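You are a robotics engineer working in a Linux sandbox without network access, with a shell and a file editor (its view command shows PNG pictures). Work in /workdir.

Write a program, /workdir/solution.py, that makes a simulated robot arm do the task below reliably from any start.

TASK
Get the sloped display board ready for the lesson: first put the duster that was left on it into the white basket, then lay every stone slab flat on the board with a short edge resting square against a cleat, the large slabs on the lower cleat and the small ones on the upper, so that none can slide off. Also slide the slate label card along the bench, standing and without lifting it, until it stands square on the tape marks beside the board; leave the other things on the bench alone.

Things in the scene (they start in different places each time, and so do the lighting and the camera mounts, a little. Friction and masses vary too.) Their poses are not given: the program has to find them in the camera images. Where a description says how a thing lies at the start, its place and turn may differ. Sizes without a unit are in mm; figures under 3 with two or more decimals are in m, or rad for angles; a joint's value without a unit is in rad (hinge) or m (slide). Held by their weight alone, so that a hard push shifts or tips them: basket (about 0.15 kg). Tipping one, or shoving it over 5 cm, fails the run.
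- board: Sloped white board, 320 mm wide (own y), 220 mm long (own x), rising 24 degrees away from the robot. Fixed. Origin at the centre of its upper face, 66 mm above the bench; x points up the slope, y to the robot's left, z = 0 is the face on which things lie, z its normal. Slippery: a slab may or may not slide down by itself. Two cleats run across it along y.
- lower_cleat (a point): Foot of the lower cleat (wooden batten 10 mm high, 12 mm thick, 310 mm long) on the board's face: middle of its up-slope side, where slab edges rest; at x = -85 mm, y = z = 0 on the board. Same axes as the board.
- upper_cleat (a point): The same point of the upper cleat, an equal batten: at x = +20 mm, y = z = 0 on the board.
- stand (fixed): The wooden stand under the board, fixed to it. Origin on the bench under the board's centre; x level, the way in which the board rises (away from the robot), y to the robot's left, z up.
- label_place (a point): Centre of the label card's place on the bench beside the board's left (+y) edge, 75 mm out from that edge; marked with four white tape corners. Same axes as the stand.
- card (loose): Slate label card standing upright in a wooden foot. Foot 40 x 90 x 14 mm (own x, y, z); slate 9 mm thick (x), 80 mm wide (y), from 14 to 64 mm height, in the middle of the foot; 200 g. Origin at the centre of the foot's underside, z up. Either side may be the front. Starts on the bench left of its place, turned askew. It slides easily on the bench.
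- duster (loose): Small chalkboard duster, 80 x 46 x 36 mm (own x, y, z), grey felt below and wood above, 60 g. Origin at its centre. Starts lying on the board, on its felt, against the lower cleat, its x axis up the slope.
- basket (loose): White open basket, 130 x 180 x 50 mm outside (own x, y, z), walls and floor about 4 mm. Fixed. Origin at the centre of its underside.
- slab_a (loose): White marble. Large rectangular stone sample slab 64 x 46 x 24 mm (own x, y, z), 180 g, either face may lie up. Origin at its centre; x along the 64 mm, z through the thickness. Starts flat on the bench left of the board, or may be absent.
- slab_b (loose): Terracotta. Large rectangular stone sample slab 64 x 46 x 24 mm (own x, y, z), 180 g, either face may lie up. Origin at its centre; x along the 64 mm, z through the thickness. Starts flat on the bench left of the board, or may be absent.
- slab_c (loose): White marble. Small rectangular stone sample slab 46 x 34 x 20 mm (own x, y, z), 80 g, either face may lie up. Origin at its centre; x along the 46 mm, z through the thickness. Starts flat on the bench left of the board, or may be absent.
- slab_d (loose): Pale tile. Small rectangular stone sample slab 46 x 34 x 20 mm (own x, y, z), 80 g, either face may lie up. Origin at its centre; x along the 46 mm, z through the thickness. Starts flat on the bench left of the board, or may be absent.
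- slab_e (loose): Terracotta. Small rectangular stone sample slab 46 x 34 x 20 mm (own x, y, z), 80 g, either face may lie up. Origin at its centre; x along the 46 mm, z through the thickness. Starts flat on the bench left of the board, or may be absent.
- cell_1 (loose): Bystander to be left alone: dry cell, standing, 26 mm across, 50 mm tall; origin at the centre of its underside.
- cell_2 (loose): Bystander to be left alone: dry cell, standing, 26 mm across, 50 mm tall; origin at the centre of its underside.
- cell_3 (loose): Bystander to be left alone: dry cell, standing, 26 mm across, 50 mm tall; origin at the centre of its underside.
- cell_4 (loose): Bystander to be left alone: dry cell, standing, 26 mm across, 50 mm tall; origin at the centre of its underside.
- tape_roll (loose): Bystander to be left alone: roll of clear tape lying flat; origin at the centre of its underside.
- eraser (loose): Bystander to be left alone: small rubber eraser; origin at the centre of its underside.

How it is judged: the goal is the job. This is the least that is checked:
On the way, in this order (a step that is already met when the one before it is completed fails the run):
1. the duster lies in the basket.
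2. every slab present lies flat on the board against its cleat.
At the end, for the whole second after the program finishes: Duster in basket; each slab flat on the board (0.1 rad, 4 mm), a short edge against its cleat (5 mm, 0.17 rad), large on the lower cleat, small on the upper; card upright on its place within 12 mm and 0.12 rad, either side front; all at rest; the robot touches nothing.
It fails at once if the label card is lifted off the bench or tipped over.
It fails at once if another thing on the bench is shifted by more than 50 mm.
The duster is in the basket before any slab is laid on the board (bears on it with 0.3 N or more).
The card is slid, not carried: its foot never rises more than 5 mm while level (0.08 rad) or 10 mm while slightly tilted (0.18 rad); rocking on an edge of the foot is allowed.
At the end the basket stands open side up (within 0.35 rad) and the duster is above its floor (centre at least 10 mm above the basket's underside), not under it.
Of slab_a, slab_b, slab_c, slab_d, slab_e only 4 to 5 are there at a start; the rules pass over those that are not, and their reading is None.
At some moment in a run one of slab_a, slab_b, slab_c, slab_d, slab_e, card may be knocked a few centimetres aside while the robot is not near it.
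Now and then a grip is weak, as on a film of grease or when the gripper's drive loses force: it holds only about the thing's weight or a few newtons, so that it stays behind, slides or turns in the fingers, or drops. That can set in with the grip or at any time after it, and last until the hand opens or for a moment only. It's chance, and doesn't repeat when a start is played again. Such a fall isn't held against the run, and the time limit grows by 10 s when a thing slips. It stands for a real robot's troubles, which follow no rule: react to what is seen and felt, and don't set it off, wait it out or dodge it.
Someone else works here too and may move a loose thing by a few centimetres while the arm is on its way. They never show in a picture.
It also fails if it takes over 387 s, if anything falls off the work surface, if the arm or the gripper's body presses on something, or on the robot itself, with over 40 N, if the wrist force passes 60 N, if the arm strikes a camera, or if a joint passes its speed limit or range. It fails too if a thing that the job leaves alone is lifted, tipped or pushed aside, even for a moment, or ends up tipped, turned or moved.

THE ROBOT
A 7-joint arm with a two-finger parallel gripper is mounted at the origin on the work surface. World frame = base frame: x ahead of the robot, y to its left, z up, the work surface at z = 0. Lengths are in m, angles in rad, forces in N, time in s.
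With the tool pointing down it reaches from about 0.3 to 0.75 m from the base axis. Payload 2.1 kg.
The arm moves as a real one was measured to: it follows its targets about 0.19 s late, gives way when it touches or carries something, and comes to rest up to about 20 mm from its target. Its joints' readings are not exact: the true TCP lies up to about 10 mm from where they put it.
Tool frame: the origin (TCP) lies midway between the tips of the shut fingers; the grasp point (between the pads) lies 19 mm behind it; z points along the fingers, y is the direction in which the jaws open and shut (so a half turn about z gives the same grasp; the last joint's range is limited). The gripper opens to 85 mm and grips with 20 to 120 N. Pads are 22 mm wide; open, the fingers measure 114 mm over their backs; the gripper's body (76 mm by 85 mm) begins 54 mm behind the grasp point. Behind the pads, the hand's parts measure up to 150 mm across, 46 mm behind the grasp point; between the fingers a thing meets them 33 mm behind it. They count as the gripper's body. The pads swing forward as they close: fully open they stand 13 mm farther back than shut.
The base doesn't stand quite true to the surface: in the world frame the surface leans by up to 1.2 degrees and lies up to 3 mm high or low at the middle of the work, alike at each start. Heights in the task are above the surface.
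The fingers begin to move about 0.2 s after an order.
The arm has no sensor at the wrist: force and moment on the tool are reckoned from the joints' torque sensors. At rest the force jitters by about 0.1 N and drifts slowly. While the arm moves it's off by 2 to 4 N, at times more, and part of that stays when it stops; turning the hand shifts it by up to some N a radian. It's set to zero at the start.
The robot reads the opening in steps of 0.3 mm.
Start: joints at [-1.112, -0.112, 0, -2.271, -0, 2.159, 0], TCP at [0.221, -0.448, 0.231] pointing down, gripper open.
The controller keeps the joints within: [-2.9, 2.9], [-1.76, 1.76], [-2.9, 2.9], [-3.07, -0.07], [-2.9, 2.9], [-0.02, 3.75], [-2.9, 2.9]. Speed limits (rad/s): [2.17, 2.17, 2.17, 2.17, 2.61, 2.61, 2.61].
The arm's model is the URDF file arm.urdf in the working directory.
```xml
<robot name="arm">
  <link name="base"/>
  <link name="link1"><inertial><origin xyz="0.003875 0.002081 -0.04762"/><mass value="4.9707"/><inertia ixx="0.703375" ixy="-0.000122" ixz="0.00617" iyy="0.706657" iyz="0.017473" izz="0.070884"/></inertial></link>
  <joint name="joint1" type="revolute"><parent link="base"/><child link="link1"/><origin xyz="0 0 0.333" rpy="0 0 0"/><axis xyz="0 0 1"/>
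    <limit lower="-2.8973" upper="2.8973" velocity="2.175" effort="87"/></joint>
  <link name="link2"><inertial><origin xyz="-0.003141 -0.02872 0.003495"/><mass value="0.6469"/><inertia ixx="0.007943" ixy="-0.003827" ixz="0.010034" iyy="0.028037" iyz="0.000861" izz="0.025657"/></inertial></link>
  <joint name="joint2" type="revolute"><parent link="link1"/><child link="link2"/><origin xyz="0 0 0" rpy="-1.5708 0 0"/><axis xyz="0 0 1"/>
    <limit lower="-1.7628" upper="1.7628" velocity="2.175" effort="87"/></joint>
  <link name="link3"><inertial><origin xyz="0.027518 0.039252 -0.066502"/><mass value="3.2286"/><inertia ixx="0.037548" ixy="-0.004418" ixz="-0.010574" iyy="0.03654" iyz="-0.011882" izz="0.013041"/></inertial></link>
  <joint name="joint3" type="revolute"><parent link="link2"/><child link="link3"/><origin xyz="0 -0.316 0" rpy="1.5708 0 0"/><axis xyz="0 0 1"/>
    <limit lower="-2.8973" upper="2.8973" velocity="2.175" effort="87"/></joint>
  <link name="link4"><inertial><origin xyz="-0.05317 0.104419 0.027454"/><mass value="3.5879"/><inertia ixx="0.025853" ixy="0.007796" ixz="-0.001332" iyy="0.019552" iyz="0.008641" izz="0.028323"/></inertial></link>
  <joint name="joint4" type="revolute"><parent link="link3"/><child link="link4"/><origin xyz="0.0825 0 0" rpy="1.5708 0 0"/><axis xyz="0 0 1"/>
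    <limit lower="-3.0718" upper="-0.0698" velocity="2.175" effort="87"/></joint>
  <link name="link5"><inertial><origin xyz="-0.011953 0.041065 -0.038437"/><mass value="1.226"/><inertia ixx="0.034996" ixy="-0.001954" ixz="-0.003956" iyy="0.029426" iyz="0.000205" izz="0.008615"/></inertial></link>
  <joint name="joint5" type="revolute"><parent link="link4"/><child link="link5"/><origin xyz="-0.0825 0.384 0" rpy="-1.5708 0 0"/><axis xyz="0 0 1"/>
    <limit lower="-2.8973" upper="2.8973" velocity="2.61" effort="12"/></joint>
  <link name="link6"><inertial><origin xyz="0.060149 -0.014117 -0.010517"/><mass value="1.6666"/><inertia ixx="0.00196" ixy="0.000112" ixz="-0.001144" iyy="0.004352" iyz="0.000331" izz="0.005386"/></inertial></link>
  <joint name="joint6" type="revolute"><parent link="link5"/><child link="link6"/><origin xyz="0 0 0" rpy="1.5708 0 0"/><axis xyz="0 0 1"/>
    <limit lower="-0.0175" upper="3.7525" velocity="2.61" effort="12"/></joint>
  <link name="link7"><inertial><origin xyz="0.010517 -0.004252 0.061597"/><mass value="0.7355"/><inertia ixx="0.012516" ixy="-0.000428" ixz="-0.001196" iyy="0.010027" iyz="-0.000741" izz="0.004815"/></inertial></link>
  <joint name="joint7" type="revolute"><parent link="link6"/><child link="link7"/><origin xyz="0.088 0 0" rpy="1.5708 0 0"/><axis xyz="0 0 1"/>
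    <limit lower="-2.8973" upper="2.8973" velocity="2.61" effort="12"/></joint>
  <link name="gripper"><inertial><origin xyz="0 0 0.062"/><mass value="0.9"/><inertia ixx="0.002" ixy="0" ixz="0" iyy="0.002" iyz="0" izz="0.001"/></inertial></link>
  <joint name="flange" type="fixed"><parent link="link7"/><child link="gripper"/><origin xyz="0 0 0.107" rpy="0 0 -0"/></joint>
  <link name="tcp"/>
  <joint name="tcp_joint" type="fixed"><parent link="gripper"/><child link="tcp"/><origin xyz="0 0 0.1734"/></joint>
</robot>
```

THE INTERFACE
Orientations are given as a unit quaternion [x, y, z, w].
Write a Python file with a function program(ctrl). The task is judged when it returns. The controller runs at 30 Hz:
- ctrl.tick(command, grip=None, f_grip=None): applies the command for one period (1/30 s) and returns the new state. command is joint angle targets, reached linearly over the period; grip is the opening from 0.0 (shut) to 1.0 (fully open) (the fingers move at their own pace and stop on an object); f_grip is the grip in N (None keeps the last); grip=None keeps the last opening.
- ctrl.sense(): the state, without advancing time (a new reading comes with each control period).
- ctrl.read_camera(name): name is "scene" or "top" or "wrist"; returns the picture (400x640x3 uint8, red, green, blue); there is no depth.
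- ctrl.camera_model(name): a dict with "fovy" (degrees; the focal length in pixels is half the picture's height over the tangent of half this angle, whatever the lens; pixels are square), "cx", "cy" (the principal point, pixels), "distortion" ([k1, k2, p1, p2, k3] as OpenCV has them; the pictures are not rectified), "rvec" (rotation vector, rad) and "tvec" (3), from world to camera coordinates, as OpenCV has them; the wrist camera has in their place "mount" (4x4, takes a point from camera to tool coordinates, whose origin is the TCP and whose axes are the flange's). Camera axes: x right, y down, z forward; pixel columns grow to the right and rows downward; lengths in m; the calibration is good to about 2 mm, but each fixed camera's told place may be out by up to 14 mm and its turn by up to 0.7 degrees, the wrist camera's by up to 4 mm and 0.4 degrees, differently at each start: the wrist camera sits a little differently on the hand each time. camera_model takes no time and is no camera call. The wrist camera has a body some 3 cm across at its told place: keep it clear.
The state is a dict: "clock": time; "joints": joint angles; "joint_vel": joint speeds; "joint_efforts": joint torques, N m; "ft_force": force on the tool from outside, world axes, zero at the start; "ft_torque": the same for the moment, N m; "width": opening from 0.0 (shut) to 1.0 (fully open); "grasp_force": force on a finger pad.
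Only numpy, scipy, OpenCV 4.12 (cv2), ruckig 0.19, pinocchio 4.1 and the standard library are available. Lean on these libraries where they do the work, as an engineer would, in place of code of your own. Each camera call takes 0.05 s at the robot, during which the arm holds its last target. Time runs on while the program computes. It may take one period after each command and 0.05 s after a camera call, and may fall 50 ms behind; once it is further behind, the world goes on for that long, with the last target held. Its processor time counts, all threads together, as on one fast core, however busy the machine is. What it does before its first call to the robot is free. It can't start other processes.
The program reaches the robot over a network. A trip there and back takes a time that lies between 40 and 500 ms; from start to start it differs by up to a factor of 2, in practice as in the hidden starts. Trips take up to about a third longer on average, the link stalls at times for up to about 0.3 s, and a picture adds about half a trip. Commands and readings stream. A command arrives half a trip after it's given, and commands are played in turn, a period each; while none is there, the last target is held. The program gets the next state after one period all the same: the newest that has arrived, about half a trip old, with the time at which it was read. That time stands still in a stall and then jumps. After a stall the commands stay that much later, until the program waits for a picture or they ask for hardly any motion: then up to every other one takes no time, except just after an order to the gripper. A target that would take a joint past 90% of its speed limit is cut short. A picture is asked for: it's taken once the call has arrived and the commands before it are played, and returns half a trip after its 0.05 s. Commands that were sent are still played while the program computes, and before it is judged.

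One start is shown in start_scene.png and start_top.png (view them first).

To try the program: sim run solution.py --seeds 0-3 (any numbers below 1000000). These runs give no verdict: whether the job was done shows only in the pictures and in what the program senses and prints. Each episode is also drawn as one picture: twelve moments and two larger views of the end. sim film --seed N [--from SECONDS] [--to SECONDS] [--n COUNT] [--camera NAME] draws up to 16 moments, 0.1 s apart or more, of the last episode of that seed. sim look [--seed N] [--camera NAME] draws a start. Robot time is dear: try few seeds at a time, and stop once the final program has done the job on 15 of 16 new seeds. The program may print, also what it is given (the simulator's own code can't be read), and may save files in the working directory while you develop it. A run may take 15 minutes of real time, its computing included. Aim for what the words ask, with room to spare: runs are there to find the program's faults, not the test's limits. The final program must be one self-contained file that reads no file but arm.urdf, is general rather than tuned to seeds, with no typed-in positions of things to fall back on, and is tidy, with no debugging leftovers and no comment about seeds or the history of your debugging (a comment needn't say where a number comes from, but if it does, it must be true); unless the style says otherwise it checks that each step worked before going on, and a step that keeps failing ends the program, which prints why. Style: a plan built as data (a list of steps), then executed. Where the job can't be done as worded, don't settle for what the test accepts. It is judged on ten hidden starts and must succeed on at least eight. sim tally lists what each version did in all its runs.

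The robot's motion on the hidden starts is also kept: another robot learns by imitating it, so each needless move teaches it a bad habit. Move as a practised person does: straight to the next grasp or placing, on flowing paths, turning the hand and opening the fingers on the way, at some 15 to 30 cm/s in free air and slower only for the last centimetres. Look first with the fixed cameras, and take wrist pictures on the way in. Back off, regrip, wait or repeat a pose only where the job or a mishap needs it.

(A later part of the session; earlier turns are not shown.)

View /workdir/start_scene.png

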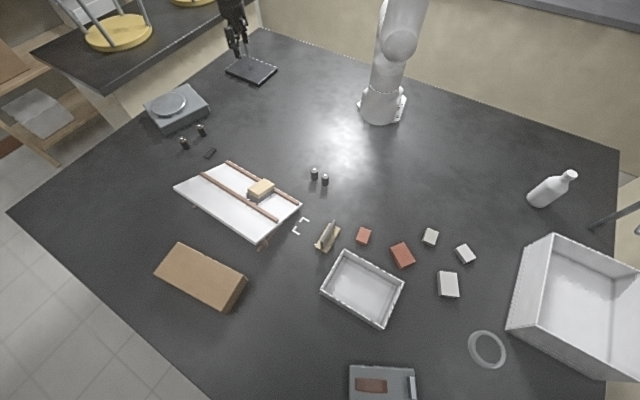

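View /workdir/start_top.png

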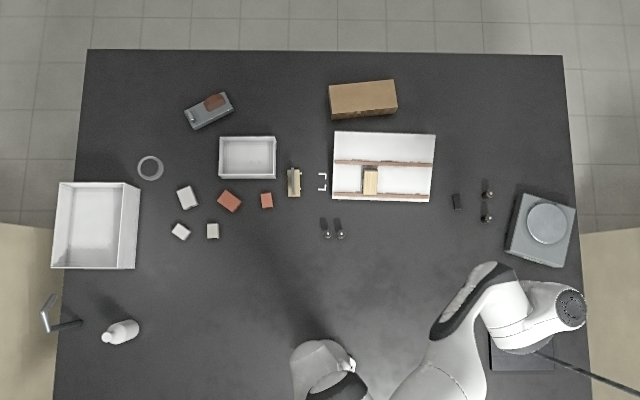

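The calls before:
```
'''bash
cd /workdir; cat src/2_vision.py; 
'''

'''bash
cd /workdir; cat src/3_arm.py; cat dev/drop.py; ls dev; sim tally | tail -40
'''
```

```text
# ---------------------------------------------------------------- vision

# Pairs of points across an outline: `feature` is higher inside than at the lower of the two outside.
Probes = namedtuple("Probes", "feature inside outside_top outside_foot")
Sighting = namedtuple("Sighting", "thing joints pose weights")
BEVEL = np.array([0.0007, 0.0007, 0.0003])          # by which rounded edges make a block look smaller


def box_probes(feature, T, size, margin, step):
    points, normals = rectangle(size, size[2] / 2, -margin, step)
    outside = points + 2 * margin * normals
    return Probes(feature, apply(T, points), apply(T, outside), apply(T, outside - [0, 0, size[2]]))


class Shape:
    """A thing made of boxes (pose, size): points along its edges, and probes to search for it."""

    def __init__(self, boxes, probes, step):
        self.boxes, self.probes = boxes, probes
        points, tangents, faces = [], [], []
        for (T, size), axis, s1, s2 in product(boxes, range(3), (-1, 1), (-1, 1)):
            count = int(size[axis] / step)
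            if count < 2:
                continue
            along, first, second = np.roll(np.eye(3), -axis, 0)
            offsets = ((np.arange(count) + 0.5) / count - 0.5)[:, None] * along
            points.append(apply(T, (offsets + (s1 * first + s2 * second) / 2) * size))
            tangents += [T[:3, :3] @ along] * count
            faces += [[T[:3, :3] @ first * s1, T[:3, :3] @ second * s2]] * count
        self.points, self.tangents, self.faces = np.vstack(points), np.array(tangents), np.array(faces)

    def at(self, pose):
        return [(pose @ T, size) for T, size in self.boxes]


def block_shape(size, feature, margin, step):
    """A single box with its origin at the centre of its underside."""
    box = frame(z=size[2] / 2), size
    return Shape([box], [box_probes(feature, *box, margin, 2 * step)], step)


def board_shape(margin, step):
    plate = FACE @ frame(z=-SIZE["board"][2] / 2), SIZE["board"]
    cleats = [(FACE @ frame(x - SIZE["cleat"][0] / 2, z=SIZE["cleat"][2] / 2), SIZE["cleat"])
              for x in CLEAT_X.values()]
    probes = [box_probes("pale", *plate, margin, step)]
    probes += [box_probes("warm", *cleat, margin, 1.6 * step) for cleat in cleats]
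    return Shape([plate] + cleats, probes, 0.012)


def card_shape():
    foot = frame(z=SIZE["card"][2] / 2), SIZE["card"] - BEVEL
    slate = frame(z=SIZE["card"][2] + SIZE["slate"][2] / 2), SIZE["slate"]
    return Shape([foot, slate], [box_probes("wood", *foot, 0.004, 0.01)], 0.004)


def marks_shape():
    """Four corners of 5 mm tape around a 48 x 100 mm field."""
    strips = []
    for sx, sy in product((-1, 1), repeat=2):
        strips += [(frame(sx * 0.0265, sy * 0.0425, -0.0005), np.array([0.005, 0.025, 0.001])),
                   (frame(sx * 0.0190, sy * 0.0525, -0.0005), np.array([0.020, 0.005, 0.001]))]
    points, normals = rectangle((0.053, 0.105), step=0.005)
    taped = (np.abs(points[:, 0]) > 0.011) & (np.abs(points[:, 1]) > 0.032)
    points, normals = points[taped], normals[taped]
    beside = np.vstack([points + 0.007 * normals, points - 0.007 * normals])
    return Shape(strips, [Probes("pale", np.vstack([points, points]), beside, beside)], 0.004)


SHAPES = {
    **{(kind, colour): block_shape(size - BEVEL, colour, 0.004, 0.004 if kind.startswith("large") else 0.003)
       for (kind, size), colour in product(SIZE.items(), ("pale", "red")) if kind.startswith(("large", "small"))},
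    ("marks", "pale"): marks_shape(),
    ("duster", "wood"): block_shape(SIZE["duster"], "warm", 0.004, 0.005),
    ("basket", "pale"): block_shape(SIZE["basket"], "pale", 0.005, 0.01),
    ("card", "wood"): card_shape(),
    ("board", "pale"): board_shape(0.006, 0.035),
}
BOARD_CLOSE_UP = board_shape(0.002, 0.02)
CONTRAST = {"pale": 0.2, "warm": 0.08, "wood": 0.3, "red": 0.4}

# How far a fit may move a pose: x, y, z, then turns about x, y, z.
LYING = np.array([0.02, 0.02, 1e-5, 1e-5, 1e-5, 0.3])
LYING_HEIGHT_NEAR = np.array([0.02, 0.02, 0.001, 1e-5, 1e-5, 0.3])
LYING_HEIGHT_FREE = np.array([0.02, 0.02, 0.008, 1e-5, 1e-5, 0.3])
NEARLY_LEVEL = np.array([0.02, 0.02, 0.015, 0.012, 0.012, 0.3])
STEADY = np.array([0.02, 0.02, 0.005, 0.003, 0.003, 0.02])
FIRMLY_HELD = np.array([0.003, 0.004, 0.0004, 1e-5, 0.005, 0.01])
LOOSELY_HELD = np.array([0.01, 0.004, 0.003, 1e-5, 0.05, 0.01])
FREE = np.array([0.02, 0.02, 0.01, 0.2, 0.2, 0.3])


class View:
    """One undistorted picture with its camera's pose; `joints` are the arm's, for the wrist camera."""

    def __init__(self, image, lens, camera_pose, joints=None):
        self.K, maps = lens
        self.camera_pose, self.joints = camera_pose, joints
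        self.eye, self.P = camera_pose[:3, 3], self.K @ inv(camera_pose)[:3]
        self.rgb = cv2.remap(image, *maps, cv2.INTER_LINEAR)
        red, green, blue = cv2.split(cv2.GaussianBlur(self.rgb.astype(np.float32), (0, 0), 0.7))
        grey = (red + green + blue) / 3 + 10
        light, warm, reddish = np.log(grey), (red - blue) / grey, (red - green) / grey
        # Colour is blurred in the pictures, so brightness carries the outlines.
        self.features = {"light": light, "warm": warm, "reddish": reddish,
                         "pale": light - 3 * np.maximum(warm - 0.07, 0),
                         "red": light + 2.5 * reddish,
                         "wood": light + 3 * warm - 20 * np.maximum(reddish - 0.58 * warm - 0.01, 0)}
        self.gradient = cv2.merge([cv2.Sobel(channel, cv2.CV_32F, dx, 1 - dx, scale=1 / 8)
                                   for channel in (grey, 0.7 * (red - blue)) for dx in (1, 0)])

    def without(self, hulls):
        """The same view, blind (NaN) behind each convex set of points."""
        blind = np.zeros(self.rgb.shape[:2], np.float32)
        for points in hulls:
            cv2.fillConvexPoly(blind, cv2.convexHull(np.rint(self.project(points)).astype(np.int32)), 1)
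        blind[blind > 0] = np.nan
        view = copy(self)
        view.features = {name: image + blind for name, image in self.features.items()}
        return view

    def project(self, points):
        h = np.asarray(points) @ self.P[:, :3].T + self.P[:, 3]
        return h[..., :2] / np.maximum(h[..., 2:], 0.02)

    def pixel_size(self, pose):
        return (self.P[2] @ pose[:, 3]) / self.K[0, 0]

    @staticmethod
    def sample(image, pixels):
        """Values of an image at any array of pixels; NaN outside it."""
        listed = np.clip(pixels, -9, 9999).astype(np.float32).reshape(-1, 2)
        padded = np.zeros((len(listed) // 256 + 1, 256, 2), np.float32)
        padded.reshape(-1, 2)[:len(listed)] = listed
        values = cv2.remap(image, padded, None, cv2.INTER_LINEAR, borderValue=(np.nan,) * 4)
        return values.reshape(-1, *image.shape[2:])[:len(listed)].reshape(pixels.shape[:-1] + image.shape[2:])

    def values(self, feature, points):
        return self.sample(self.features[feature], self.project(points))

    def share_in_sight(self, shape, pose):
        return np.isfinite(self.values("pale", apply(pose, shape.probes[0].inside))).mean()

    def spread(self, feature, base, places, points):
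        """Values at `points` (any shape, in the frame `base`) shifted to each of the places (x, y)."""
        P = (self.P @ base).astype(np.float32)
        shift = places.astype(np.float32) @ P[:, :2].T + P[:, 3]
        h = shift[:, None] + points.reshape(-1, 3).astype(np.float32) @ P[:, :3].T
        return self.sample(self.features[feature], h[..., :2] / h[..., 2:]).reshape(len(places), *points.shape[:-1])

    def search(self, shape, base, places, yaws):
        """For each place on the plane `base`, the best outline score (up to 1) and its yaw."""
        turns = Rotation.from_euler("z", np.reshape(yaws, (-1, 1))).as_matrix()
        votes = []
        for feature, *probes in shape.probes:
            inside, top, foot = (self.spread(feature, base, places, np.einsum("mij,pj->mpi", turns, p))
                                 for p in probes)
            votes.append(np.tanh((inside - np.minimum(top, foot)) / CONTRAST[feature]))
        votes = np.concatenate(votes, -1)
        seen = np.maximum(np.isfinite(votes).sum(-1), 0.7 * votes.shape[-1])
        scores = np.nansum(votes, -1) / seen
        return scores.max(1), np.asarray(yaws)[scores.argmax(1)]

    def best(self, shape, base, places, yaws):
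        if not len(places):
            return base, 0.0
        scores, turns = self.search(shape, base, places, yaws)
        i = scores.argmax()
        plateau = (scores >= scores[i] - 0.03) & (np.linalg.norm(places - places[i], axis=1) < 0.012)
        return base @ frame(*places[plateau].mean(0), yaw=turns[i] + wrap(turns[plateau] - turns[i]).mean()), scores[i]

    def visible_edges(self, shape, pose, others):
        """Pixels and unit normals of the shape's edge points in sight, and how they move with the pose."""
        local, eye = shape.points, apply(inv(pose), self.eye)
        rays = eye - local
        keep = np.einsum("nfi,ni->nf", shape.faces, rays).max(1) > 0.04 * np.linalg.norm(eye)
        for T, size in shape.boxes + [(inv(pose) @ T, size) for T, size in others]:
            start, ray = apply(inv(T), local), rays @ T[:3, :3] + 1e-12
            half = size / 2 - 3e-4
            a, b = (-half - start) / ray, (half - start) / ray
            keep &= np.maximum(np.minimum(a, b).max(1), 0) >= np.maximum(a, b).min(1)
        P = self.P @ pose
        h = local @ P[:, :3].T + P[:, 3]
        pixels = h[:, :2] / h[:, 2:]
        keep &= np.isfinite(self.sample(self.features["light"], pixels))
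        local, h, pixels = local[keep], h[keep], pixels[keep]
        shift = (P[:2, :3] - pixels[:, :, None] * P[2, :3]) / h[:, 2, None, None]
        along = np.einsum("nij,nj->ni", shift, shape.tangents[keep])
        normals = along[:, ::-1] * [1, -1] / np.linalg.norm(along, axis=1, keepdims=True)
        return pixels, normals, np.concatenate([shift, np.cross(local[:, None], shift)], 2)

    def edge_strength(self, pixels, normals):
        g = np.nan_to_num(self.sample(self.gradient, pixels))
        nx, ny = normals[..., 0].astype(np.float32), normals[..., 1].astype(np.float32)
        return np.hypot(g[..., 0] * nx + g[..., 1] * ny, g[..., 2] * nx + g[..., 3] * ny)

    def search_edges(self, size, base, places, yaws):
        """Like search, for a box that may have the colour of its ground: all four upper edges must show."""
        points, outward = rectangle(size, size[2], step=size[1] / 5)
        sides = np.unique(outward, axis=0, return_inverse=True)[1].ravel()
        scores = []
        for yaw in yaws:
            pixels = self.project(apply(base, flat(places)[:, None] + apply(frame(yaw=yaw), points)))
            middle = base @ frame(*places.mean(0), yaw=yaw)
            along = self.project(apply(middle, points + 0.001 * np.cross([0, 0, 1], outward))) \
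                - self.project(apply(middle, points))
            along /= np.linalg.norm(along, axis=1, keepdims=True)
            strength = np.maximum(self.edge_strength(pixels, along[:, ::-1] * [1, -1])
                                  - self.edge_strength(pixels, along), 0)
            votes = np.where(np.isfinite(self.sample(self.features["light"], pixels)), strength / (strength + 2), 0.1)
            scores.append(np.prod([votes[:, sides == side].mean(1) for side in range(4)], 0) ** 0.25)
        return np.max(scores, 0), np.asarray(yaws)[np.argmax(scores, 0)]

    def fit(self, shape, guess, freedom, reach=0.005, turn=0.1, others=()):
        """Pose at which the shape's edges lie on the picture's, and the share of them that do."""
        pixels, normals, motion = self.visible_edges(shape, guess, others)
        if len(pixels) < 12:
            return guess, 0.0
        step = max(min(1.3 * self.pixel_size(guess), 0.002), reach / 6)
        radius = np.linalg.norm(shape.points[:, :2], axis=1).max()
        moves = grid(span(reach, step), span(reach, step), span(turn, max(1.5 * step / radius, turn / 3)))
        few = slice(None, None, len(pixels) // 120 + 1)
        moved = pixels[few] + (moves @ motion[few][:, :, [0, 1, 5]].reshape(-1, 3).T).reshape(len(moves), -1, 2)
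        strength = self.edge_strength(moved, normals[few])
        x, y, yaw = moves[(strength / (strength + 8)).mean(1).argmax()]
        pose, total, share = guess @ frame(x, y, yaw=yaw), np.zeros(6), 0.0
        for width in (4.0, 3.0, 2.0, 2.0):
            pixels, normals, motion = self.visible_edges(shape, pose, others)
            if len(pixels) < 12:
                return guess, 0.0
            offsets, rows = span(width, 0.5), np.arange(len(pixels))
            profile = self.edge_strength(pixels[:, None] + offsets[:, None] * normals[:, None], normals[:, None])
            before, middle, after = profile[:, :-2], profile[:, 1:-1], profile[:, 2:]
            peaks = np.where((middle >= before) & (middle >= after), middle, 0)
            i = (peaks * np.exp(-(offsets[1:-1] / width) ** 2)).argmax(1)
            a, b, c, peak = before[rows, i], middle[rows, i], after[rows, i], peaks[rows, i]
            error = offsets[i + 1] + 0.5 * np.clip((c - a) / np.maximum(2 * (2 * b - a - c), 1e-6), -1, 1)
            J, delta = np.einsum("ni,nij->nj", normals, motion), np.zeros(6)
            for _ in range(4):
                weight = peak ** 2 / (peak ** 2 + 36) / (1 + ((error - J @ delta) / (0.3 * width)) ** 2)
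                delta = np.linalg.solve((J.T * weight) @ J + np.diag(freedom ** -2),
                                        (J.T * weight) @ error - total / freedom ** 2)
            pose, total = pose @ pin.exp6(delta).homogeneous, total + delta
            share = np.mean((peak > 2.5) & (np.abs(error - J @ delta) < 1.4))
        return pose, share

    def sighting(self, thing, others=()):
        """A thing's pose in the camera's frame, and a weight matrix that tells how well the picture fixes it."""
        pixels, normals, motion = self.visible_edges(thing.shape, thing.pose, others)
        J = np.einsum("ni,nij->nj", normals, motion)
        covariance = inv(60 * J.T @ J / len(pixels) + np.eye(6)) + np.diag(np.repeat([0.001, 0.003], 3) ** 2)
        return Sighting(thing, self.joints, inv(self.camera_pose) @ thing.pose, np.linalg.cholesky(inv(covariance)).T)


def make_lens(model, height=400, width=640):
    f = height / 2 / np.tan(np.radians(model["fovy"]) / 2)
    K = np.array([[f, 0, model["cx"]], [0, f, model["cy"]], [0, 0, 1]])
    return K, cv2.initUndistortRectifyMap(K, np.asarray(model["distortion"], float), None, K,
                                          (width, height), cv2.CV_16SC2)


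def strongest(places, scores, threshold, spacing):
    """Indices of the best-scoring places that are at least `spacing` apart."""
    chosen = []
    for i in np.argsort(-scores)[:np.sum(scores > threshold)]:
        if all(np.linalg.norm(places[i] - places[j]) > spacing for j in chosen):
            chosen.append(i)
    return chosen


@dataclass(eq=False)
class Thing:
    kind: str
    colour: str
    pose: np.ndarray        # origin at the centre of the underside

    @property
    def shape(self):
        return SHAPES[self.kind, self.colour]

    @property
    def size(self):
        return SIZE[self.kind]

    @property
    def boxes(self):
        return self.shape.at(self.pose)

    def distance(self, points):
        """Level distance of points from the thing's footprint."""
        p = apply(inv(self.pose), points)
        return box_distance(p[..., 0], p[..., 1], *self.size[:2] / 2)


HALF_TURN = np.radians(np.arange(-90, 90, 10))


def standing_out(view, feature, base, places, height, inner, outer):
    """The places where `feature` is higher all over the radius `inner` than mostly at `outer`."""
    centre = view.spread(feature, base, places, np.array([[0, 0, height]]))[:, 0]
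    around = view.spread(feature, base, places, circle(outer, height, 8))
    floor = np.sort(np.nan_to_num(around, nan=0.0 if np.isnan(centre).all() else np.nanmedian(centre)), 1)[:, 4] + CONTRAST[feature]
    places, floor = places[centre > floor], floor[centre > floor]
    return places[np.fmin.reduce(view.spread(feature, base, places, circle(inner, height, 8)), 1) > floor]


def looks_like_stone(view, slab):
    """Whether the slab's upper face mostly shows its colour."""
    face = apply(slab.pose, grid(*(np.linspace(-h, h, 7) for h in slab.size[:2] / 2 - 0.007), slab.size[2:]))
    face = face[np.isfinite(view.values("light", face))]
    if len(face) < 15:
        return False
    if slab.colour == "red":
        return np.median(view.values("reddish", face)) > 0.18
    return np.percentile(view.values("warm", face), 70) < 0.12


def find_slabs(view, base, places, freedom, kinds=("large", "small")):
    """The slabs that rest on the dark plane `base` with their centres near the given places."""
    found = []
    height = np.mean([SIZE[kind][2] for kind in kinds])
    core = min(SIZE[kind][:2].min() for kind in kinds) / 2 - 0.005
    for colour in ("pale", "red"):
        likely = standing_out(view, colour, base, places, height, core, 0.05)
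        reddish = view.spread("reddish", base, likely, np.array([[0, 0, height]]))[:, 0]
        likely = likely[reddish > 0.17 if colour == "red" else reddish < 0.1]
        for kind in kinds if len(likely) else ():
            scores, yaws = view.search(SHAPES[kind, colour], base, likely, HALF_TURN)
            found += [(scores[i], Thing(kind, colour, base @ frame(*likely[i], yaw=yaws[i])))
                      for i in strongest(likely, scores, 0.55, 0.03)]
    slabs = []
    for score, slab in sorted(found, key=lambda item: -item[0]):
        core = apply(slab.pose, rectangle(slab.size, grow=-0.008)[0])
        if all(other.distance(core).min() > 0 for other in slabs) and looks_like_stone(view, slab) \
                and view.share_in_sight(slab.shape, slab.pose) > 0.7:
            slab.pose, share = view.fit(slab.shape, slab.pose, freedom)
            if score + share > 1.55:
                slabs.append(slab)
    return slabs


def wooden(view, base, places):
    """The places near which there is something of the colour of the card's foot."""
    return places[np.fmax.reduce(view.spread("warm", base, places, circle(0.014, SIZE["card"][2], 6)), 1) > 0.13]


def find_cells(view, base, places, terminal):
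    """Poses of the dry cells: each shows a bright terminal (tested out to that radius) in a dark lid."""
    def lid(radius, count):
        return view.spread("light", base, places, circle(radius, CELL_HEIGHT, count))

    places = places[lid(0, 1)[:, 0] - lid(0.0085, 2).max(1) > 0.1]
    scores = np.nan_to_num(lid(terminal, 6).min(1) - lid(0.0075, 14).max(1))
    return [base @ frame(*places[i]) for i in strongest(places, scores, 0.14, 0.02)]


def find_roll(view, base, places):
    """Pose of the roll of tape, a faintly bright ring, in a list that is empty if it is not seen."""
    ring, hole, around = (view.spread("pale", base, places, circle(ROLL_RADIUS + d, ROLL_HEIGHT * 0.7))
                          for d in (-0.005, -0.021, 0.01))
    scores = np.nansum(np.tanh((ring - np.maximum(hole, around)) / 0.15), 1) / ring.shape[1]
    near_best = scores > 0.97 * scores.max()
    return [base @ frame(*places[near_best].mean(0))] if scores.max() > 0.7 else []
```

```text
# ---------------------------------------------------------------- the arm

# The arm behaves like a soft spring with joint friction; these figures were fitted to its logged motion.
JOINT_STIFFNESS = np.array([49, 37, 52, 32, 42, 33, 14.0])
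JOINT_DAMPING = np.array([7.0, 7.1, 5.7, 7.4, 5.3, 3.0, 1.6])
TOOL_STIFFNESS = np.repeat([280, 11.0], 3)
TOOL_DAMPING = np.repeat([30, 1.8], 3)
JOINT_FRICTION = np.array([0.75, 1.1, 0.85, 0.89, 0.78, 1.1, 0.455])
TORQUE_BIAS = np.array([-0.125, -0.37, 0.085, -0.4, 0.17, -0.224, 0.06])
UNCOMPENSATED_GRAVITY, UNCOMPENSATED_WEIGHT = 0.019, 0.75

FAST, APPROACH, SLIDING, GENTLE = 0.28, 0.16, 0.12, 0.035       # m/s
TURN_RADIUS = 0.22                                              # path length counted per radian
FORCE_LIMIT = 22.0

# A straight piece of path to a hand pose. It starts when `blend` metres of the one before are left.
# Over it, the force that the hand exerts changes to `push`.
Leg = namedtuple("Leg", "pose speed blend push", defaults=(FAST, 0.0, (0, 0, 0)))


def tip_setback(opening):
    """How far behind the TCP the finger tips stand at an opening."""
    link = 0.057
    return link - np.sqrt(link ** 2 - (opening / 2 - 0.005) ** 2)


def progress(length, speed):
    """Share of a path that is covered after each period, from rest to rest."""
    request, profile = ruckig.InputParameter(1), ruckig.Trajectory(1)
    request.current_position, request.target_position = [0.0], [max(length, 1e-3)]
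    request.max_velocity, request.max_acceleration, request.max_jerk = [speed], [0.7], [3.5]
    ruckig.Ruckig(1).calculate(request, profile)
    times = np.linspace(0, profile.duration, int(profile.duration / DT) + 2)
    return np.array([profile.at_time(t)[0][0] for t in times]) / max(length, 1e-3)


def pose_vector(T, near):
    """x, y, z, yaw, pitch, roll of a pose, with the yaw within half a turn of that of `near`."""
    roll, pitch, yaw = pin.rpy.matrixToRpy(T[:3, :3])
    return np.r_[T[:3, 3], near[3] + wrap(yaw - near[3], 2 * np.pi), pitch, roll]


class Arm:
    """Streams smooth hand paths, with the arm's lag, sag and friction fed forward."""

    def __init__(self, ctrl, model):
        self.ctrl, self.model, self.data = ctrl, model, model.createData()
        self.tcp = model.getFrameId("tcp")
        self.state = ctrl.sense()
        self.q = np.array(self.state["joints"])     # where the arm is meant to be
        self.command = self.q.copy()
        self.offsets = np.zeros(7)                  # true joint angles less their readings
        self.push = np.zeros(3)
        self.grip, self.grip_force = 1.0, 60.0
        self.weight = 0.0                           # of what is carried
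        self.held_width = None

    def hand_at(self, q, offsets=None):
        pin.framesForwardKinematics(self.model, self.data, q + (self.offsets if offsets is None else offsets))
        return self.data.oMf[self.tcp].homogeneous @ FLIP

    def jacobian(self, q):
        return pin.computeFrameJacobian(self.model, self.data, q, self.tcp, pin.LOCAL_WORLD_ALIGNED)

    @property
    def hand(self):
        return self.hand_at(np.array(self.state["joints"]))

    @property
    def aim(self):
        return self.hand_at(self.q)

    @property
    def opening(self):
        return self.state["width"] * MAX_OPENING

    def solve(self, goal, q):
        """Joints for a hand pose close to that of `q`; the elbow drifts upright as the hand moves."""
        low, high = self.model.lowerPositionLimit + 0.06, self.model.upperPositionLimit - 0.06
        scale = np.repeat([1.0, 0.3], 3)
        for _ in range(3):
            now = self.hand_at(q)
            error = scale * np.r_[goal[:3, 3] - now[:3, 3], pin.log3(goal[:3, :3] @ now[:3, :3].T)]
            J = scale[:, None] * self.jacobian(q)
            drift = -5 * np.linalg.norm(error) * q * [0, 0, 1, 0, 0.3, 0, 0]
            q = q + drift + J.T @ np.linalg.solve(J @ J.T + 2e-4 * np.eye(6), error - J @ drift)
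            q = np.clip(q, low, high)
        return q

    def targets(self, joints, pushes):
        """Commands that make the arm follow a joint path while exerting the given forces."""
        speed = np.gradient(np.vstack([joints[:1], joints, joints[-1:]]), DT, axis=0)[1:-1]
        acceleration = np.gradient(speed, DT, axis=0)
        sliding = np.tanh(gaussian_filter1d(speed, 1.5, axis=0, mode="constant") / 0.012)
        torques = gaussian_filter1d(sliding, 1.0, axis=0, mode="constant") * JOINT_FRICTION + TORQUE_BIAS
        commands = []
        for q, v, a, torque, push in zip(joints, speed, acceleration, torques, pushes):
            J = self.jacobian(q)
            gravity = pin.computeGeneralizedGravity(self.model, self.data, q).copy()
            torque = torque + pin.rnea(self.model, self.data, q, v, a) - (1 - UNCOMPENSATED_GRAVITY) * gravity
            torque += JOINT_DAMPING * v + J.T @ (TOOL_DAMPING * (J @ v))
            torque += J[:3].T @ (push + [0, 0, UNCOMPENSATED_WEIGHT + self.weight])
            commands.append(q + np.linalg.solve(np.diag(JOINT_STIFFNESS) + (J.T * TOOL_STIFFNESS) @ J, torque))
        return np.array(commands)

    def resting_command(self):
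        return self.targets(np.array([self.q] * 2), np.zeros((2, 3)))[0]

    def tick(self, command):
        limit = 0.8 * self.model.velocityLimit * DT
        self.command = self.command + np.clip(command - self.command, -limit, limit)
        self.command = np.clip(self.command, self.model.lowerPositionLimit + 0.02,
                               self.model.upperPositionLimit - 0.02)
        self.state = self.ctrl.tick(self.command, self.grip, self.grip_force)

    def follow(self, poses, pushes, regrip=None):
        """Stream a list of hand poses; stop if the load is lost or the hand meets hard resistance.
        `regrip` is an opening that the fingers take once a third of the path is behind."""
        joints = [self.q]
        for pose in poses:
            joints.append(self.solve(pose, joints[-1]))
        if np.linalg.norm(self.hand_at(joints[-1])[:3, 3] - poses[-1][:3, 3]) > 0.008:
            raise StepFailed("the place is out of reach")
        joints, pushes = np.array(joints + joints[-1:] * 2), np.vstack([self.push, pushes, pushes[[-1, -1]]])
        haste = (np.abs(np.diff(joints, axis=0)) / (0.55 * self.model.velocityLimit * DT)).max()
        if haste > 1:
            ticks = np.linspace(0, len(joints) - 1, int(len(joints) * haste) + 1)
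            joints, pushes = (CubicSpline(range(len(x)), x)(ticks) for x in (joints, pushes))
        force_before, resisted = np.array(self.state["ft_force"]), 0
        for i, command in enumerate(self.targets(joints, pushes)[1:], 1):
            if regrip is not None and i > len(joints) / 3:
                self.grip = min(regrip / MAX_OPENING, 1.0)
            self.q, self.push = joints[i], pushes[i]
            self.tick(command)
            if self.held_width is not None and self.opening < self.held_width - min(0.006, self.held_width / 2):
                where = self.hand
                self.brake(joints[i:])
                raise Dropped(where)
            resisted = resisted + 1 if np.linalg.norm(self.state["ft_force"] - force_before) > FORCE_LIMIT else 0
            if resisted > 2:
                self.yield_to_contact()
                raise StepFailed("the hand met resistance")

    def brake(self, joints):
        """Come to rest along what is left of a joint path."""
        self.held_width, self.weight = None, 0.0
        ticks = np.minimum(np.cumsum(np.linspace(1, 0, 12)), len(joints) - 1)
        joints = np.array([np.interp(ticks, range(len(joints)), joint) for joint in joints.T]).T
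        for command in self.targets(joints, np.zeros((len(joints), 3))):
            self.tick(command)
        self.q, self.push = joints[-1], np.zeros(3)

    def move(self, *legs, regrip=None):
        """Run through the legs in one flowing motion."""
        start = last = np.r_[pose_vector(self.aim, np.zeros(6)), self.push]
        pieces, begin = [], 0
        for leg in legs:
            goal = np.r_[pose_vector(leg.pose, last), leg.push]
            change = goal - last
            length = max(np.linalg.norm(change[:3]), TURN_RADIUS * np.linalg.norm(change[3:6]))
            if pieces:
                earlier, share, _, earlier_length = pieces[-1]
                begin = earlier + np.argmax((1 - share) * earlier_length <= leg.blend + 1e-9)
            pieces.append((begin, progress(length, leg.speed), change, length))
            last = goal
        ticks = np.arange(1, max(begin + len(share) for begin, share, _, _ in pieces))
        path = start + sum(np.outer(share[np.clip(ticks - begin, 0, len(share) - 1)], change)
                           for begin, share, change, _ in pieces)
        self.follow([frame(*row[:6]) for row in path], path[:, 6:], regrip)

    def hold(self, seconds):
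        for _ in range(int(np.ceil(seconds / DT))):
            self.tick(self.command)

    def yield_to_contact(self):
        """Take the arm's present place as its aim, so that it stops pressing."""
        self.q, self.push = np.array(self.state["joints"]), np.zeros(3)
        start = self.command
        for share in np.linspace(0.2, 1, 5):
            self.tick(start + share * (self.resting_command() - start))

    def close(self, width):
        """Shut the fingers and confirm that they hold something of the given width."""
        self.grip, openings = 0.0, [self.opening]
        for tick in range(int(2.0 / DT)):
            self.tick(self.command)
            openings.append(self.opening)
            moved = openings[-1] < openings[0] - 0.002 and tick * DT > 0.3
            if moved and np.ptp(openings[-3:]) < 5e-4 and (self.state["grasp_force"] > 1 or self.opening < 0.001):
                break
        if not -0.005 < self.opening - width < 0.004:
            raise StepFailed(f"the fingers closed to {self.opening * 1e3:.0f} mm, not {width * 1e3:.0f} mm")
        self.held_width = self.opening

    def release(self, opening, rest=None):
        """Open the fingers, and meanwhile stop pressing: the aim goes to the pose `rest`, or stays."""
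        self.grip, self.held_width, self.weight = min(opening / MAX_OPENING, 1.0), None, 0.0
        start, self.push = self.command, np.zeros(3)
        self.q = self.q if rest is None else self.solve(rest, self.q)
        for share in np.linspace(-0.5, 1.5, 13).clip(0, 1):
            self.tick(start + share * (self.resting_command() - start))

    def gripper_hulls(self, with_pads):
        """Convex parts of the gripper, as points, that block the wrist camera's view."""
        half, back = self.opening / 2, tip_setback(self.opening)
        hulls = [grid((-0.021, 0.03), (-0.045, 0.045), (0.086, 0.11))]
        for side in (-1, 1):
            pad = grid((-0.01, 0.012), (half - 0.001, half + 0.011), (back, back + 0.04))
            knuckle = grid((-0.012, 0.02), (half + 0.002, half + 0.036), (back + 0.045,))
            root = grid((-0.02, 0.02), (0.008, 0.06), (0.1,))
            hulls += [part * [1, side, 1] for part in [np.vstack([knuckle, root])] + [pad] * with_pads]
        hand = self.hand
        return [apply(hand, points) for points in hulls]

    def body_hulls(self):
        """Convex parts of the whole arm, as points, that block a fixed camera's view."""
        tip = self.hand[:3, 3]
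        spine = [np.zeros(3)] + [self.data.oMi[i].translation.copy() for i in (2, 4, 5, 7)] + [tip]
        ball = np.vstack([circle(0.085), [[0, 0, 0.05]]])
        return [np.vstack([a + ball, b + ball]) for a, b in zip(spine, spine[1:])]


# test only: open the fingers briefly while carrying. (pick-up number, where)
_PLAN={'9':[(2,'mid'),(5,'board')],'10':[(1,'mid'),(4,'edge')],'11':[(1,'early'),(4,'basket')],'12':[(2,'board'),(4,'board')],'13':[(2,'edge'),(4,'edge')],'14':[(2,'board'),(4,'mid')],
       '17':[(1,'edge'),(5,'board')],'19':[(2,'basket'),(4,'edge')],'21':[(2,'edge'),(4,'board')]}[_TAG]
_D=dict(n=0,left=0,job=None)
_pu=Job.pick_up
def _pick(self,t,g): _pu(self,t,g); _D['n']+=1; _D['job']=self; _D['from']=self.arm.aim
Job.pick_up=_pick
_t0=Arm.tick
def _t1(self,c):
    if _PLAN and _D['n']>=_PLAN[0][0] and self.held_width and _D['job'].carried is not None:
        sc=_D['job'].scene; a=self.aim; l=(inv(sc.board.pose)@a)[:3,3]; w=_PLAN[0][1]; d=gap(a,_D['from']); dus=_D['job'].carried.kind=='duster'
        if {'mid':d>.04 if not dus else l[1]>.17,'board':l[1]<.16,'edge':l[1]<.25 if not dus else l[1]>.1,'early':a[2,3]-_D['from'][2,3]>.01,'basket':sc.basket.distance(a[:3,3])<.04 or l[1]<.3}[w]:
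            print('FORCED DROP',w); _PLAN.pop(0); _D['left']=9
    g=self.grip
    if _D['left']>0: _D['left']-=1; self.grip=.75
    _t0(self,c); self.grip=g
Arm.tick=_t1
a1.py
a2.py
a3.py
a4.py
a5.py
b1.py
b2.py
card.py
drop.py
ends.py
grab.py
harness.py
held.py
kin.py
lint.py
mont.py
multi.sh
plot.py
q.py
run.sh
show.py
stop.py
sub.py
sysid.py
sysid2.py
t1.py
t2.py
t3.py
z.py
zoom.py
versions 1-11: 73 runs
version 12, dev/tmp_4.py: 1 runs, on seeds 4; peak wrist force 16 N, highest fall 0 mm, largest shift of a thing to be left alone 0 mm
version 13, dev/tmp_1.py: 1 runs, on seeds 1; peak wrist force 11 N, highest fall 1 mm, largest shift of a thing to be left alone 0 mm
version 14, dev/tmp_2.py: 1 runs, on seeds 2; peak wrist force 14 N, highest fall 0 mm, largest shift of a thing to be left alone 0 mm
version 15, dev/tmp_8.py: 1 runs, on seeds 8; peak wrist force 16 N, highest fall 0 mm, largest shift of a thing to be left alone 0 mm
version 16, dev/tmp_6.py: 1 runs, on seeds 6; peak wrist force 13 N, highest fall 1 mm, largest shift of a thing to be left alone 0 mm
version 17, dev/tmp_5.py: 1 runs, on seeds 5; peak wrist force 16 N, highest fall 0 mm, largest shift of a thing to be left alone 0 mm
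version 18, dev/tmp_10.py: 1 runs, on seeds 10; peak wrist force 14 N, highest fall 90 mm, largest shift of a thing to be left alone 0 mm
version 19, dev/tmp_11.py: 1 runs, on seeds 11; peak wrist force 16 N, highest fall 41 mm, largest shift of a thing to be left alone 0 mm
version 20, dev/tmp_9.py: 1 runs, on seeds 9; peak wrist force 16 N, highest fall 85 mm, largest shift of a thing to be left alone 0 mm
version 21, dev/tmp_14.py: 1 runs, on seeds 14; peak wrist force 13 N, highest fall 96 mm, largest shift of a thing to be left alone 0 mm
version 22, dev/tmp_12.py: 1 runs, on seeds 12; peak wrist force 14 N, highest fall 40 mm, largest shift of a thing to be left alone 0 mm
version 23, dev/tmp_13.py: 1 runs, on seeds 13; peak wrist force 17 N, highest fall 90 mm, largest shift of a thing to be left alone 0 mm
The program as it stands hasn't run.
```

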